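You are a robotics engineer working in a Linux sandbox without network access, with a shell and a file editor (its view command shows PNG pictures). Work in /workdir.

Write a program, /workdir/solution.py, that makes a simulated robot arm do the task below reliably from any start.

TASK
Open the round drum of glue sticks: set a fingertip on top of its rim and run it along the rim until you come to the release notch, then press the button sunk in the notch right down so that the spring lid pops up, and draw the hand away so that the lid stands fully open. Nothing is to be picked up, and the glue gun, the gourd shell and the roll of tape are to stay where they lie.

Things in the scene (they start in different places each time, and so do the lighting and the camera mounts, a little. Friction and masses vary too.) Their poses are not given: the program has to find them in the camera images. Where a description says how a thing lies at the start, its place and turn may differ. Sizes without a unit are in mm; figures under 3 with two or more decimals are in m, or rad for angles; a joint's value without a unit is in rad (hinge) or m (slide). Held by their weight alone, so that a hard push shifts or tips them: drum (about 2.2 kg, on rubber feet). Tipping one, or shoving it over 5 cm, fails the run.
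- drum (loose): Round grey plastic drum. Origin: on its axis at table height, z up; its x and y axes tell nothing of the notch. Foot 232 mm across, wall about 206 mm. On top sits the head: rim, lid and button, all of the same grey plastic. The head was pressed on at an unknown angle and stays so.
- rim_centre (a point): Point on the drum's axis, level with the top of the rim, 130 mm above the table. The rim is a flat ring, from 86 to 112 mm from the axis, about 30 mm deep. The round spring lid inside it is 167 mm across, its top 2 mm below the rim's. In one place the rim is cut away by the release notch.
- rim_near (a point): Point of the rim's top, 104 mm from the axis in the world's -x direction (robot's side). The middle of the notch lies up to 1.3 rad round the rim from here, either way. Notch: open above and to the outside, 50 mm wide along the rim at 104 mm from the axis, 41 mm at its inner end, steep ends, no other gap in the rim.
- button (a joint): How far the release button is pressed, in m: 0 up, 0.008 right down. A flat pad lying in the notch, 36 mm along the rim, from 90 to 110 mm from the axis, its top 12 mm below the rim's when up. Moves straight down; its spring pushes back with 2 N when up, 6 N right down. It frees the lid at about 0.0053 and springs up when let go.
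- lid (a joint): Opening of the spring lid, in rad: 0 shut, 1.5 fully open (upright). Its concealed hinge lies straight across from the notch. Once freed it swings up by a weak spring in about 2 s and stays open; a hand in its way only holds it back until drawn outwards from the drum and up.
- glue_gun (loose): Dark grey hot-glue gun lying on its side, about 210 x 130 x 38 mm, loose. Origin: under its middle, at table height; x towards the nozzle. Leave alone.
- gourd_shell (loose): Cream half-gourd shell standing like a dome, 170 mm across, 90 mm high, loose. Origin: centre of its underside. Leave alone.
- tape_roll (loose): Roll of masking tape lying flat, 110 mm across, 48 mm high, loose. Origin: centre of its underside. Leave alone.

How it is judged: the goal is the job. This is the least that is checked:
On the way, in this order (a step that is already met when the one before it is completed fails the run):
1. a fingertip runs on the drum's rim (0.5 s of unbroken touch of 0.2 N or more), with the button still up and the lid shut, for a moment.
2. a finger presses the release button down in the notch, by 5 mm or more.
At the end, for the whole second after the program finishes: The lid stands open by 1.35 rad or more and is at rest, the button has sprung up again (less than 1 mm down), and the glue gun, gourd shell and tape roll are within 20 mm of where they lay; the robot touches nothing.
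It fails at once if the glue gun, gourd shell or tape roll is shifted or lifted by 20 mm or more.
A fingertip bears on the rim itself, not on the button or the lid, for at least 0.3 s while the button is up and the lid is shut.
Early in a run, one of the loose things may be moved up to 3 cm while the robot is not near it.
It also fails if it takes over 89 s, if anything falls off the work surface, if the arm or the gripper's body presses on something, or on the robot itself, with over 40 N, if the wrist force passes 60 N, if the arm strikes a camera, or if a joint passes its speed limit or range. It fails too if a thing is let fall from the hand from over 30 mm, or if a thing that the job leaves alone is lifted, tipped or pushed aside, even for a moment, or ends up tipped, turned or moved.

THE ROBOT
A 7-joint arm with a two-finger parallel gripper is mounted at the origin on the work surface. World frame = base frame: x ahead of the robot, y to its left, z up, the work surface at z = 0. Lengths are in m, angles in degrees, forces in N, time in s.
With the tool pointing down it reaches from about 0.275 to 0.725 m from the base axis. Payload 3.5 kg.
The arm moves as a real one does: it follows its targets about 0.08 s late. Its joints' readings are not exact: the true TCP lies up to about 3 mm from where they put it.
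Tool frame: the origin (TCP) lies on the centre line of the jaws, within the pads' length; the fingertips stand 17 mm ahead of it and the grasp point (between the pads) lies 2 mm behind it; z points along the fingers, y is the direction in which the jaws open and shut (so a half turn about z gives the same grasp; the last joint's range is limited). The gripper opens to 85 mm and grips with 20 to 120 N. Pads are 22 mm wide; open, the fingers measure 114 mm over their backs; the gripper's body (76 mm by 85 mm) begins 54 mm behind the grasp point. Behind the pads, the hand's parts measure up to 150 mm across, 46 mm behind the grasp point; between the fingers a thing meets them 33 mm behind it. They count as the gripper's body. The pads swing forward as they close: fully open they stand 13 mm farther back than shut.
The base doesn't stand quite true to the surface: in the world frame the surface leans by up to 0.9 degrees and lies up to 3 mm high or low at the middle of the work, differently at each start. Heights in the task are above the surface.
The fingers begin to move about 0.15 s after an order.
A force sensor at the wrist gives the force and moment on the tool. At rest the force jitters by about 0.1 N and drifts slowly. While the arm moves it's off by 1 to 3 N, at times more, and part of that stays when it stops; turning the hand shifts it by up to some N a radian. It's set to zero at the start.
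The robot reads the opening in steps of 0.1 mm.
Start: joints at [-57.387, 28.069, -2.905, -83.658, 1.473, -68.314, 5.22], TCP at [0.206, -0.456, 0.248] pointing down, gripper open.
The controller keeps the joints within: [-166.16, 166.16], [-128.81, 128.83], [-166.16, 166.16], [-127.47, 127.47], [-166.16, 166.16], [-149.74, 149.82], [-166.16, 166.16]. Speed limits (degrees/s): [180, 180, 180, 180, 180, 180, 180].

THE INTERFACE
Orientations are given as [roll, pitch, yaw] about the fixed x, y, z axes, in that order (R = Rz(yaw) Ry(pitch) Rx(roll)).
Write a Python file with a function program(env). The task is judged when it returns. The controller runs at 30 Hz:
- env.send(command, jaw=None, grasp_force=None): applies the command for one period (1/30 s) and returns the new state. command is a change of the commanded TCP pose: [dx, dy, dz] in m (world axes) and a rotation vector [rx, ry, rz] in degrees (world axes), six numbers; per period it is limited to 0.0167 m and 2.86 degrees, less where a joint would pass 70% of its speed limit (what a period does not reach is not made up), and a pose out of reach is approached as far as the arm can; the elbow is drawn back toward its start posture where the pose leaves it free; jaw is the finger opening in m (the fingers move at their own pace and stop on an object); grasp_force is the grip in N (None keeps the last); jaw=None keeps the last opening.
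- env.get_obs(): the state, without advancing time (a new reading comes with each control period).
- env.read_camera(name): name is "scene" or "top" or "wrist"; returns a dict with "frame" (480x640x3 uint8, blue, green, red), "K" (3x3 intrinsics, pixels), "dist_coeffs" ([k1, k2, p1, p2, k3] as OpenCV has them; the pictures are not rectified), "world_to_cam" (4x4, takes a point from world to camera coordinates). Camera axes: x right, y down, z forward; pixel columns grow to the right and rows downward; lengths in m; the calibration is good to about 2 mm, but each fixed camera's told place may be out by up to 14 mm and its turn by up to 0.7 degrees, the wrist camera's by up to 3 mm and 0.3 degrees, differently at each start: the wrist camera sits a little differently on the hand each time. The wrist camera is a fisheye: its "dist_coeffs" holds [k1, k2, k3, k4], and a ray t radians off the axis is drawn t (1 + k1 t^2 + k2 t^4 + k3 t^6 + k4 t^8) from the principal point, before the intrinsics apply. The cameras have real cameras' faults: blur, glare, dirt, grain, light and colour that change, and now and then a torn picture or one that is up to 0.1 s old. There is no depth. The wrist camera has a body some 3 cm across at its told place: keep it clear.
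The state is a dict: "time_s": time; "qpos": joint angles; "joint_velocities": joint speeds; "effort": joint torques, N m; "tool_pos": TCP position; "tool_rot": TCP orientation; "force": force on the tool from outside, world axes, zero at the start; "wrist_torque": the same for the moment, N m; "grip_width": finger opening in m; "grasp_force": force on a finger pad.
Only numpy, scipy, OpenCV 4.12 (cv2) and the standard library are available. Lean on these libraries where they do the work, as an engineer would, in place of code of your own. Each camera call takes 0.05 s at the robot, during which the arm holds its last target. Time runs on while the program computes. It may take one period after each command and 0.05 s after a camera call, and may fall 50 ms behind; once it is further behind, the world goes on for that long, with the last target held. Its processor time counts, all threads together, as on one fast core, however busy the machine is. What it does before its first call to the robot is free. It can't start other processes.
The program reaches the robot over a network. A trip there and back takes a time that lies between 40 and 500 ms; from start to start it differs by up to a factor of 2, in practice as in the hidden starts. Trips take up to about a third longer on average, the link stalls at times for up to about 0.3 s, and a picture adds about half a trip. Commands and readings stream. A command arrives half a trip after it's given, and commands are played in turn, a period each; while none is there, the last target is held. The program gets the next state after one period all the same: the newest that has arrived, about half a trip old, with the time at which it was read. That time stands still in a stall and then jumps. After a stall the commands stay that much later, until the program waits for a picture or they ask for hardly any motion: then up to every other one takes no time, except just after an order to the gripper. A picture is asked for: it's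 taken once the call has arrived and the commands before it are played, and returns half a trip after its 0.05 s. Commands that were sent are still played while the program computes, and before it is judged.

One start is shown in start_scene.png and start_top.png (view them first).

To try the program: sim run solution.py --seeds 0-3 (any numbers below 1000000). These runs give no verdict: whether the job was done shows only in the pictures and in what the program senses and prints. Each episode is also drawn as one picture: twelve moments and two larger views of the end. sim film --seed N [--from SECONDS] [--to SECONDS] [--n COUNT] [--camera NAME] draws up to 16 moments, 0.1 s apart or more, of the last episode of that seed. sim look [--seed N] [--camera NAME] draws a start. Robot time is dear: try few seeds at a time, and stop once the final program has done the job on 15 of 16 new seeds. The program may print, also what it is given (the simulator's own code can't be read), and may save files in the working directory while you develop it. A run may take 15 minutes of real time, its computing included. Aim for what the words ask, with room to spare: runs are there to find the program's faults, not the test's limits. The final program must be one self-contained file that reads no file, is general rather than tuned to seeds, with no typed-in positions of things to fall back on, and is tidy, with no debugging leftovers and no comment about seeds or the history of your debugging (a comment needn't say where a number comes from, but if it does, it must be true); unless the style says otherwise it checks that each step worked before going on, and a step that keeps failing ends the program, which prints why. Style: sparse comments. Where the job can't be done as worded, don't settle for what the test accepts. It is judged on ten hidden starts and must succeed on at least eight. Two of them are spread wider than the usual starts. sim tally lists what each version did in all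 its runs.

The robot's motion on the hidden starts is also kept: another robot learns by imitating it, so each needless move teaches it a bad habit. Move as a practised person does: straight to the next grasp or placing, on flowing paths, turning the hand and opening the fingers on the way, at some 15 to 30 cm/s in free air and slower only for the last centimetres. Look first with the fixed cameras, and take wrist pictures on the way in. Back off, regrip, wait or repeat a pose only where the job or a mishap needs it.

View /workdir/start_scene.png

View /workdir/start_top.png

```bash
cd /workdir; ls -la; sim --help; sim run --help; sim look --help; sim film --help; nproc; python3 -c "import cv2,scipy,numpy;print(cv2.__version__,scipy.__version__,numpy.__version__)"
```

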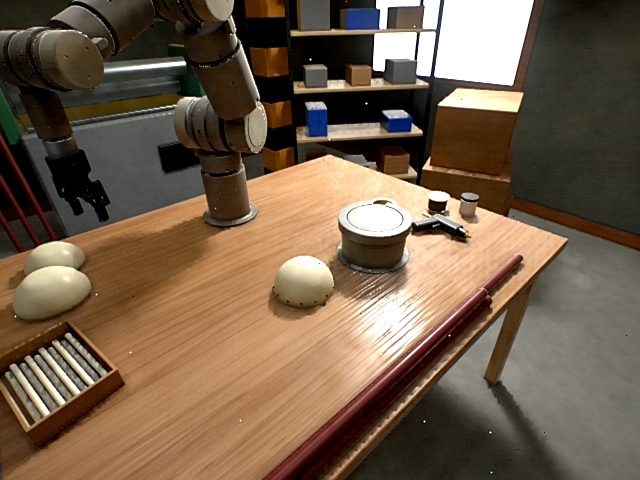

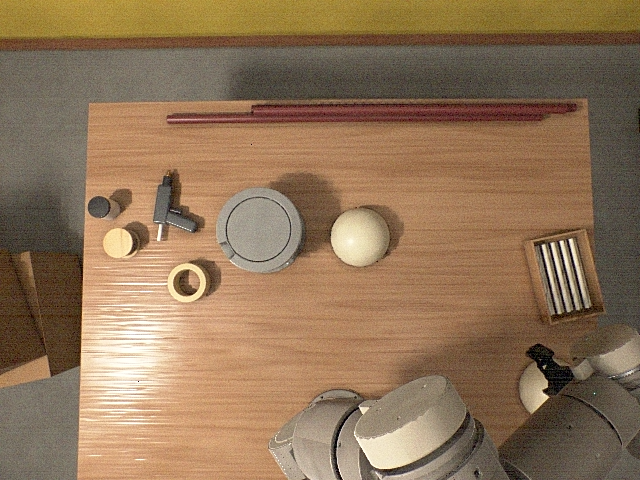

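```text
total 1100
drwxr-xr-x  3 agent agent   4096 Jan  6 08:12 .
drwxr-xr-x 23 root  root    4096 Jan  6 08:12 ..
drwxr-xr-x  2 agent agent   4096 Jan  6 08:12 pics
-rw-r--r--  1 agent agent 473089 Jan  1  1970 start_scene.png
-rw-r--r--  1 agent agent 635491 Jan  1  1970 start_top.png
usage: sim [-h] {run,look,film,tally} ...

positional arguments:
  {run,look,film,tally}

options:
  -h, --help            show this help message and exit
usage: sim run [-h] [--seeds SEEDS] [--film] program

positional arguments:
  program

options:
  -h, --help     show this help message and exit
  --seeds SEEDS
  --film
usage: sim look [-h] [--seed SEED] [--camera CAMERA]

options:
  -h, --help       show this help message and exit
  --seed SEED
  --camera CAMERA
usage: sim film [-h] [--seed SEED] [--from START] [--to STOP] [--n N]
                [--camera CAMERA]

options:
  -h, --help       show this help message and exit
  --seed SEED
  --from START
  --to STOP
  --n N
  --camera CAMERA
4
4.12.0 1.16.1 2.3.5
```

```bash
cd /workdir; ls pics; for s in 1 2 3; do sim look --seed $s; done; sim look --seed 1 --camera wrist; ls -la pics; sim tally
```

```text
picture: /workdir/pics/look_1.png
picture: /workdir/pics/look_2.png
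picture: /workdir/pics/look_3.png
picture: /workdir/pics/look_4.png
total 1680
drwxr-xr-x 2 agent agent   4096 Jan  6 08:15 .
drwxr-xr-x 3 agent agent   4096 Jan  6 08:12 ..
-rw-r--r-- 1 agent agent 419271 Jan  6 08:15 look_1.png
-rw-r--r-- 1 agent agent 432312 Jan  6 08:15 look_2.png
-rw-r--r-- 1 agent agent 446038 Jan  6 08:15 look_3.png
-rw-r--r-- 1 agent agent 406765 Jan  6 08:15 look_4.png
no runs yet
```

View /workdir/pics/look_1.png

View /workdir/pics/look_2.png

View /workdir/pics/look_4.png

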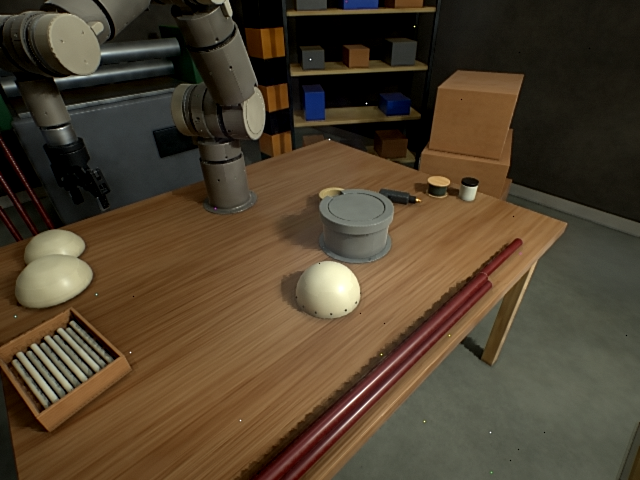

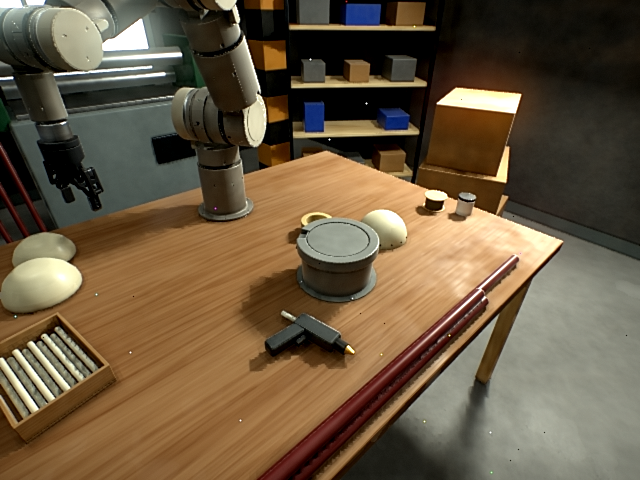

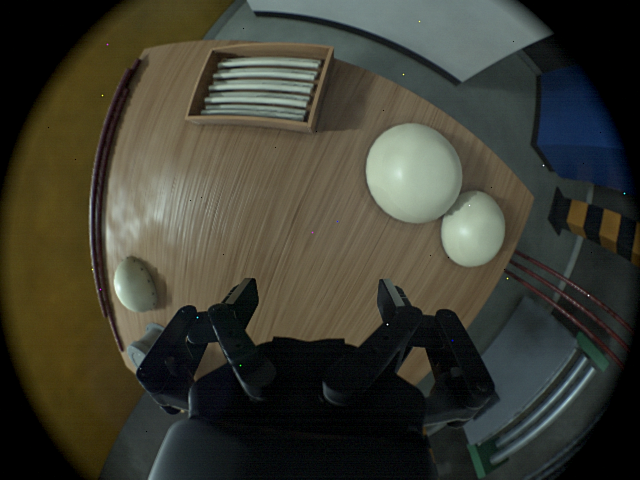

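```bash
mkdir -p /workdir/dev /workdir/data; cd /workdir; cat > dev/probe.py <<'E'
import numpy as np, pickle, time
def program(env):
    np.set_printoptions(precision=4,suppress=True,linewidth=150)
    o=env.get_obs(); print(o)
    d={'obs':o}
    for n in ['top','scene','wrist']:
        c=env.read_camera(n); d[n]=c
        print(n,{k:v for k,v in c.items() if k!='frame'}, env.get_obs()['time_s'])
    for i in range(4):
        print(env.send([0]*6)['time_s'])
    pickle.dump(d,open('/workdir/data/probe_%d.pkl'%(time.time()*1000),'wb'))
E
sim run dev/probe.py --seeds 0-3; ls data pics
```

```text
seed 0: ran (1.88 s)
  peaks (forces smoothed over 0.04 s; joint_speed as a share of its limit): {'wrist_N': 0.06, 'joint_speed': 0.0}
  printed:
    {'time_s': 0.0, 'qpos': array([-57.3826,  28.0718,  -2.804 , -83.6631,   1.5308, -68.3151,   5.2201]), 'joint_velocities': array([-0.0399, -0.0734, -0.0387,  0.0459,  0.0769,  0.1817,  0.03  ]), 'effort': array([ -0.4579, -74.5475,  -7.4389,  27.3232,  -2.005 ,  -0.0472,   0.0439]), 'tool_pos': array([ 0.2068, -0.4553,  0.248 ]), 'tool_rot': array([-179.8986,    0.0249,  -65.643 ]), 'force': array([0., 0., 0.]), 'wrist_torque': array([-0.0033, -0.0022, -0.005 ]), 'grasp_force': 0.0, 'grip_width': 0.085442}
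    top {'K': array([[432.1133,   0.    , 324.1533],
           [  0.    , 431.5667, 239.7867],
           [  0.    ,   0.    ,   1.    ]]), 'dist_coeffs': array([-0.0562,  0.0644,  0.0006,  0.0008, -0.0208]), 'world_to_cam': array([[ 0.0054, -0.9999, -0.01  ,  0.0225],
           [-0.9981, -0.0048, -0.0616,  0.525 ],
           [ 0.0616,  0.0103, -0.998 ,  1.2296],
           [ 0.    ,  0.    ,  0.    ,  1.    ]])} 0.1
    scene {'K': array([[351.7333,   0.    , 324.14  ],
           [  0.    , 351.7333, 235.1933],
           [  0.    ,   0.    ,   1.    ]]), 'dist_coeffs': array([0., 0., 0., 0., 0.]), 'world_to_cam': array([[ 0.6581,  0.7528,  0.0127, -0.3485],
           [ 0.4049, -0.3397, -0.8489, -0.1064],
           [-0.6348,  0.5638, -0.5283,  1.4032],
           [ 0.    ,  0.    ,  0.    ,  1.    ]])} 0.2333
    wrist {'K': array([[213.92,   0.  , 329.58],
           [  0.  , 214.28, 241.54],
           [  0.  ,   0.  ,   1.  ]]), 'dist_coeffs': array([-0.0185, -0.0072,  0.0015, -0.0001]), 'world_to_cam': array([[-0.9106, -0.4132, -0.0017, -0.0071],
           [-0.3967,  0.8731,  0.2835,  0.443 ],
           [-0.1156,  0.2589, -0.959 ,  0.5201],
           [ 0.    ,  0.    ,  0.    ,  1.    ]])} 0.375
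    0.4083
    0.4417
    0.4833
    0.5083
seed 1: ran (1.92 s)
  peaks (forces smoothed over 0.04 s; joint_speed as a share of its limit): {'wrist_N': 0.06, 'joint_speed': 0.0}
  printed:
    {'time_s': 0.0, 'qpos': array([-57.3925,  28.072 ,  -2.8108, -84.0322,   1.5295, -68.3134,   5.2195]), 'joint_velocities': array([-0.0463, -0.0299,  0.194 ,  0.1169,  0.0895,  0.1172,  0.0687]), 'effort': array([  0.3856, -74.5063,  -6.9279,  23.0907,  -1.9115,  -0.0575,   0.0431]), 'tool_pos': array([ 0.2051, -0.4528,  0.246 ]), 'tool_rot': array([-179.9401,    0.3899,  -65.6664]), 'force': array([0., 0., 0.]), 'wrist_torque': array([ 0.0049, -0.0113,  0.0033]), 'grasp_force': 0.0, 'grip_width': 0.085442}
    top {'K': array([[432.1133,   0.    , 324.1533],
           [  0.    , 431.5667, 239.7867],
           [  0.    ,   0.    ,   1.    ]]), 'dist_coeffs': array([-0.0562,  0.0644,  0.0006,  0.0008, -0.0208]), 'world_to_cam': array([[ 0.0149, -0.9997,  0.0203,  0.0157],
           [-0.9985, -0.0159, -0.0524,  0.5174],
           [ 0.0527, -0.0195, -0.9984,  1.2086],
           [ 0.    ,  0.    ,  0.    ,  1.    ]])} 0.1083
    scene {'K': array([[351.7333,   0.    , 324.14  ],
           [  0.    , 351.7333, 235.1933],
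           [  0.    ,   0.    ,   1.    ]]), 'dist_coeffs': array([0., 0., 0., 0., 0.]), 'world_to_cam': array([[ 0.6726,  0.7397, -0.0218, -0.3689],
           [ 0.401 , -0.3891, -0.8293, -0.1398],
           [-0.6219,  0.5491, -0.5583,  1.3738],
           [ 0.    ,  0.    ,  0.    ,  1.    ]])} 0.2583
    wrist {'K': array([[213.92,   0.  , 329.58],
           [  0.  , 214.28, 241.54],
           [  0.  ,   0.  ,   1.  ]]), 'dist_coeffs': array([-0.0185, -0.0072,  0.0015, -0.0001]), 'world_to_cam': array([[-0.9108, -0.4129, -0.001 , -0.0075],
           [-0.3954,  0.8716,  0.2897,  0.4382],
           [-0.1187,  0.2643, -0.9571,  0.5199],
           [ 0.    ,  0.    ,  0.    ,  1.    ]])} 0.4167
    0.45
    0.475
    0.5083
    0.5417
seed 2: ran (2.17 s)
  peaks (forces smoothed over 0.04 s; joint_speed as a share of its limit): {'wrist_N': 0.06, 'joint_speed': 0.0}
  printed:
    {'time_s': 0.0, 'qpos': array([-57.3796,  28.072 ,  -2.8026, -83.6632,   1.5309, -68.3143,   5.2197]), 'joint_velocities': array([ 0.1954,  0.0287,  0.1526, -0.071 ,  0.0769,  0.0435,  0.0233]), 'effort': array([ -0.9306, -74.5322,  -7.6073,  27.3244,  -2.0032,  -0.0426,  -0.0076]), 'tool_pos': array([ 0.2068, -0.4553,  0.248 ]), 'tool_rot': array([-179.8978,    0.0244,  -65.6383]), 'force': array([0., 0., 0.]), 'wrist_torque': array([ 0.0012,  0.0065, -0.0035]), 'grasp_force': 0.0, 'grip_width': 0.085442}
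    top {'K': array([[432.1133,   0.    , 324.1533],
           [  0.    , 431.5667, 239.7867],
           [  0.    ,   0.    ,   1.    ]]), 'dist_coeffs': array([-0.0562,  0.0644,  0.0006,  0.0008, -0.0208]), 'world_to_cam': array([[ 0.0012, -0.9991, -0.0432,  0.0543],
           [-0.998 ,  0.0015, -0.0638,  0.5171],
           [ 0.0638,  0.0432, -0.997 ,  1.2102],
           [ 0.    ,  0.    ,  0.    ,  1.    ]])} 0.2333
    scene {'K': array([[351.7333,   0.    , 324.14  ],
           [  0.    , 351.7333, 235.1933],
           [  0.    ,   0.    ,   1.    ]]), 'dist_coeffs': array([0., 0., 0., 0., 0.]), 'world_to_cam': array([[ 0.6702,  0.7416,  0.0279, -0.3804],
           [ 0.4076, -0.3363, -0.849 , -0.0974],
           [-0.6203,  0.5804, -0.5277,  1.3488],
           [ 0.    ,  0.    ,  0.    ,  1.    ]])} 0.425
    wrist {'K': array([[213.92,   0.  , 329.58],
           [  0.  , 214.28, 241.54],
           [  0.  ,   0.  ,   1.  ]]), 'dist_coeffs': array([-0.0185, -0.0072,  0.0015, -0.0001]), 'world_to_cam': array([[-0.9106, -0.4133, -0.0018, -0.0071],
           [-0.3968,  0.873 ,  0.2835,  0.443 ],
           [-0.1156,  0.2589, -0.959 ,  0.5201],
           [ 0.    ,  0.    ,  0.    ,  1.    ]])} 0.6333
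    0.65
    0.6917
    0.725
    0.7583
seed 3: ran (1.87 s)
  peaks (forces smoothed over 0.04 s; joint_speed as a share of its limit): {'wrist_N': 0.06, 'joint_speed': 0.0}
  printed:
    {'time_s': 0.0, 'qpos': array([-57.3775,  28.072 ,  -2.7972, -84.0303,   1.5319, -68.3125,   5.2198]), 'joint_velocities': array([ 0.1269,  0.0557,  0.0462, -0.0717,  0.0252, -0.061 ,  0.0098]), 'effort': array([ -0.8373, -75.2517,  -7.9806,  22.8774,  -2.0139,  -0.0748,   0.0529]), 'tool_pos': array([ 0.2053, -0.4527,  0.246 ]), 'tool_rot': array([-179.9313,    0.3882,  -65.6405]), 'force': array([0., 0., 0.]), 'wrist_torque': array([-0.0033, -0.0046, -0.007 ]), 'grasp_force': 0.0, 'grip_width': 0.085442}
    top {'K': array([[432.1133,   0.    , 324.1533],
           [  0.    , 431.5667, 239.7867],
           [  0.    ,   0.    ,   1.    ]]), 'dist_coeffs': array([-0.0562,  0.0644,  0.0006,  0.0008, -0.0208]), 'world_to_cam': array([[ 0.0153, -0.9999, -0.0053,  0.0054],
           [-0.9992, -0.0151, -0.0371,  0.498 ],
           [ 0.037 ,  0.0059, -0.9993,  1.2533],
           [ 0.    ,  0.    ,  0.    ,  1.    ]])} 0.1
    scene {'K': array([[351.7333,   0.    , 324.14  ],
           [  0.    , 351.7333, 235.1933],
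           [  0.    ,   0.    ,   1.    ]]), 'dist_coeffs': array([0., 0., 0., 0., 0.]), 'world_to_cam': array([[ 0.6536,  0.7568,  0.0091, -0.3533],
           [ 0.4174, -0.3505, -0.8384, -0.1169],
           [-0.6313,  0.5518, -0.545 ,  1.3673],
           [ 0.    ,  0.    ,  0.    ,  1.    ]])} 0.25
    wrist {'K': array([[213.92,   0.  , 329.58],
           [  0.  , 214.28, 241.54],
           [  0.  ,   0.  ,   1.  ]]), 'dist_coeffs': array([-0.0185, -0.0072,  0.0015, -0.0001]), 'world_to_cam': array([[-0.9106, -0.4133, -0.0012, -0.0075],
           [-0.3958,  0.8714,  0.2897,  0.4383],
           [-0.1187,  0.2642, -0.9571,  0.5199],
           [ 0.    ,  0.    ,  0.    ,  1.    ]])} 0.375
    0.4083
    0.4417
    0.475
    0.5083
seed 0 drawn, picture: /workdir/pics/film_4_0.png
seed 1 drawn, picture: /workdir/pics/film_4_1.png
seed 2 drawn, picture: /workdir/pics/film_4_2.png
seed 3 drawn, picture: /workdir/pics/film_4_3.png
4 run
data:
probe_1799223328608.pkl
probe_1799223328708.pkl
probe_1799223328878.pkl
probe_1799223329377.pkl

pics:
film_4_0.png
film_4_1.png
film_4_2.png
film_4_3.png
look_1.png
look_2.png
look_3.png
look_4.png
```

```bash
cd /workdir; cat > dev/v.py <<'E'
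import pickle,glob,cv2,numpy as np
from scipy.spatial.transform import Rotation as R
np.set_printoptions(precision=4,suppress=True,linewidth=150)
ims=[]
for f in sorted(glob.glob('data/probe*')):
    d=pickle.load(open(f,'rb'))
    ims.append(d['top']['frame'])
    o=d['obs'];T=np.eye(4);T[:3,:3]=R.from_euler('xyz',o['tool_rot'],degrees=True).as_matrix();T[:3,3]=o['tool_pos']
    print(np.linalg.inv(T)@np.linalg.inv(d['wrist']['world_to_cam']))
    print(np.linalg.inv(d['top']['world_to_cam'])[:3,3],np.linalg.inv(d['scene']['world_to_cam'])[:3,3])
cv2.imwrite('pics/a.png',np.vstack([np.hstack(ims[:2]),np.hstack(ims[2:])]))
E
python3 dev/v.py
```

View /workdir/pics/a.png

View /workdir/pics/film_4_0.png

```text
[[ 0.0009 -0.9591 -0.2832  0.0722]
 [ 1.      0.0008  0.0003  0.0076]
 [-0.     -0.2832  0.9591 -0.1251]
 [ 0.      0.      0.      1.    ]]
[0.4512 0.0055 1.2709] [ 1.1429 -0.528   0.6504]
[[ 0.0009 -0.9591 -0.2832  0.0722]
 [ 1.      0.0009  0.0003  0.0076]
 [-0.     -0.2832  0.9591 -0.1251]
 [ 0.      0.      0.      1.    ]]
[0.4526 0.0475 1.2335] [ 1.1586 -0.5358  0.643 ]
[[ 0.0009 -0.9591 -0.2831  0.0722]
 [ 1.      0.0009  0.0003  0.0076]
 [-0.     -0.2831  0.9591 -0.1252]
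 [ 0.      0.      0.      1.    ]]
[0.4388 0.0011 1.2419] [ 1.1312 -0.5335  0.6397]
[[ 0.0009 -0.9591 -0.2831  0.0722]
 [ 1.      0.0008  0.0003  0.0076]
 [-0.     -0.2831  0.9591 -0.1252]
 [ 0.      0.      0.      1.    ]]
[0.4482 0.0123 1.2598] [ 1.1631 -0.565   0.6554]
```

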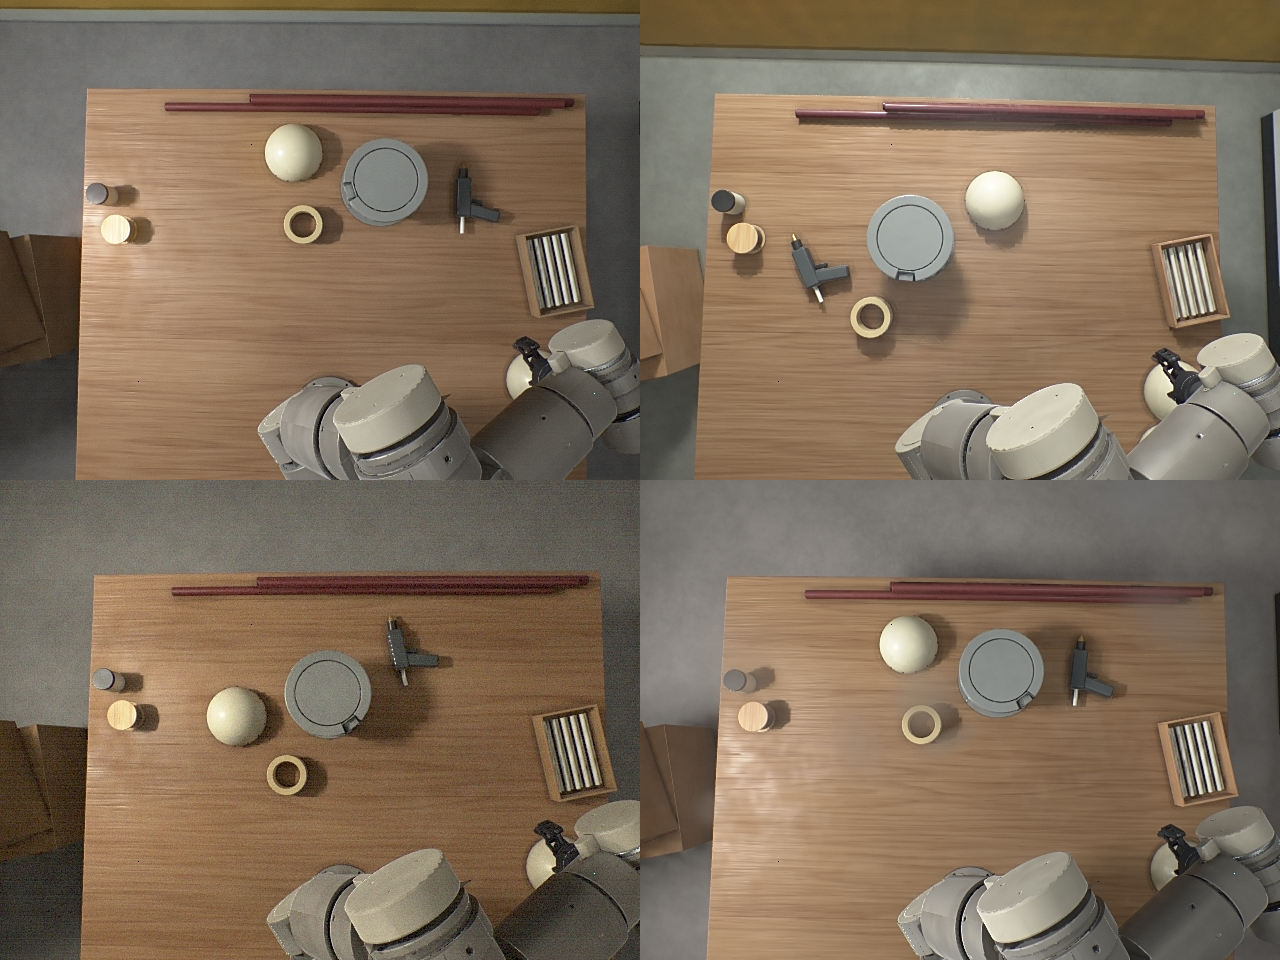

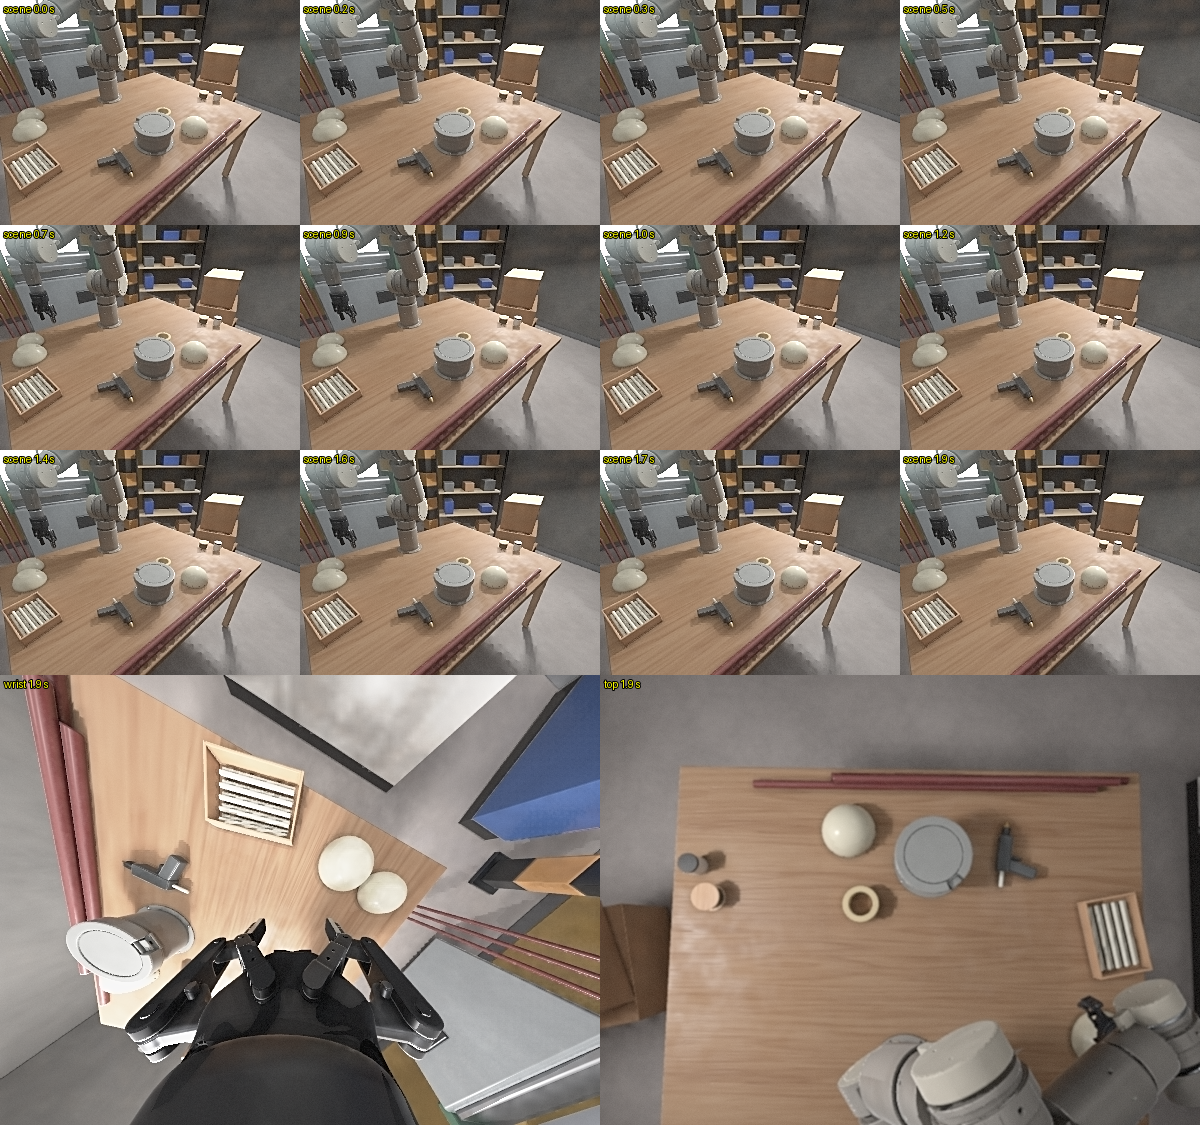

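```bash
cd /workdir; cat > dev/vis.py <<'E'
import cv2, numpy as np
RIM_Z=0.130; GAP_R=0.0848; NOTCH_HALF=0.24

def plan_view(cam, corner, size, z, res):
    T=np.asarray(cam['world_to_cam'])
    H=np.column_stack([T[:3,0]*res,T[:3,1]*res,T[:3]@[corner[0],corner[1],z,1]])
    K=np.asarray(cam['K'],float); D=np.asarray(cam['dist_coeffs'],float)
    lib=cv2.fisheye if len(D)==4 else cv2
    mx,my=lib.initUndistortRectifyMap(K,D,np.linalg.inv(H),np.eye(3),size,cv2.CV_32FC1)
    return cv2.remap(cam['frame'],mx,my,cv2.INTER_CUBIC)
E
cat > dev/v.py <<'E'
import pickle,glob,cv2,numpy as np,sys
sys.path.insert(0,'dev')
from vis import *
ims=[]
for f in sorted(glob.glob('data/probe*')):
    d=pickle.load(open(f,'rb'))
    res=.0025
    v=plan_view(d['top'],(.15,-.55),(320,440),.129,res)
    g=cv2.GaussianBlur(cv2.cvtColor(v,cv2.COLOR_BGR2GRAY).astype('f4'),(0,0),.7)
    cl=cv2.morphologyEx(g,cv2.MORPH_CLOSE,np.ones((5,5)))
    dark=np.clip((cl-g)/(cl+10)/.15,0,1)
    yy,xx=np.mgrid[-46:47,-46:47]; r=np.hypot(xx,yy)*res
    k=np.exp(-((r-GAP_R)/.002)**2);k/=k.sum()
    k2=((abs(abs(r-GAP_R)-.011)<.004)*1.);k2/=k2.sum()
    s=cv2.filter2D(dark,-1,k-k2)
    _,m,_,l=cv2.minMaxLoc(s); s2=s.copy(); cv2.circle(s2,l,12,0,-1)
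    c=np.array([.15,-.55])+np.array(l)*res
    print(m,s2.max(),c)
    ims.append(plan_view(d['top'],c-.15,(400,400),.129,.00075))
cv2.imwrite('pics/a.png',np.hstack(ims))
E
python3 dev/v.py
```

View /workdir/pics/a.png

```text
0.901964545249939 0.31050965 [ 0.6575 -0.1475]
0.8371394276618958 0.18906486 [0.515 0.165]
0.793706476688385 0.3903445 [0.58   0.0425]
0.9067343473434448 0.30198288 [ 0.65   -0.0725]
```

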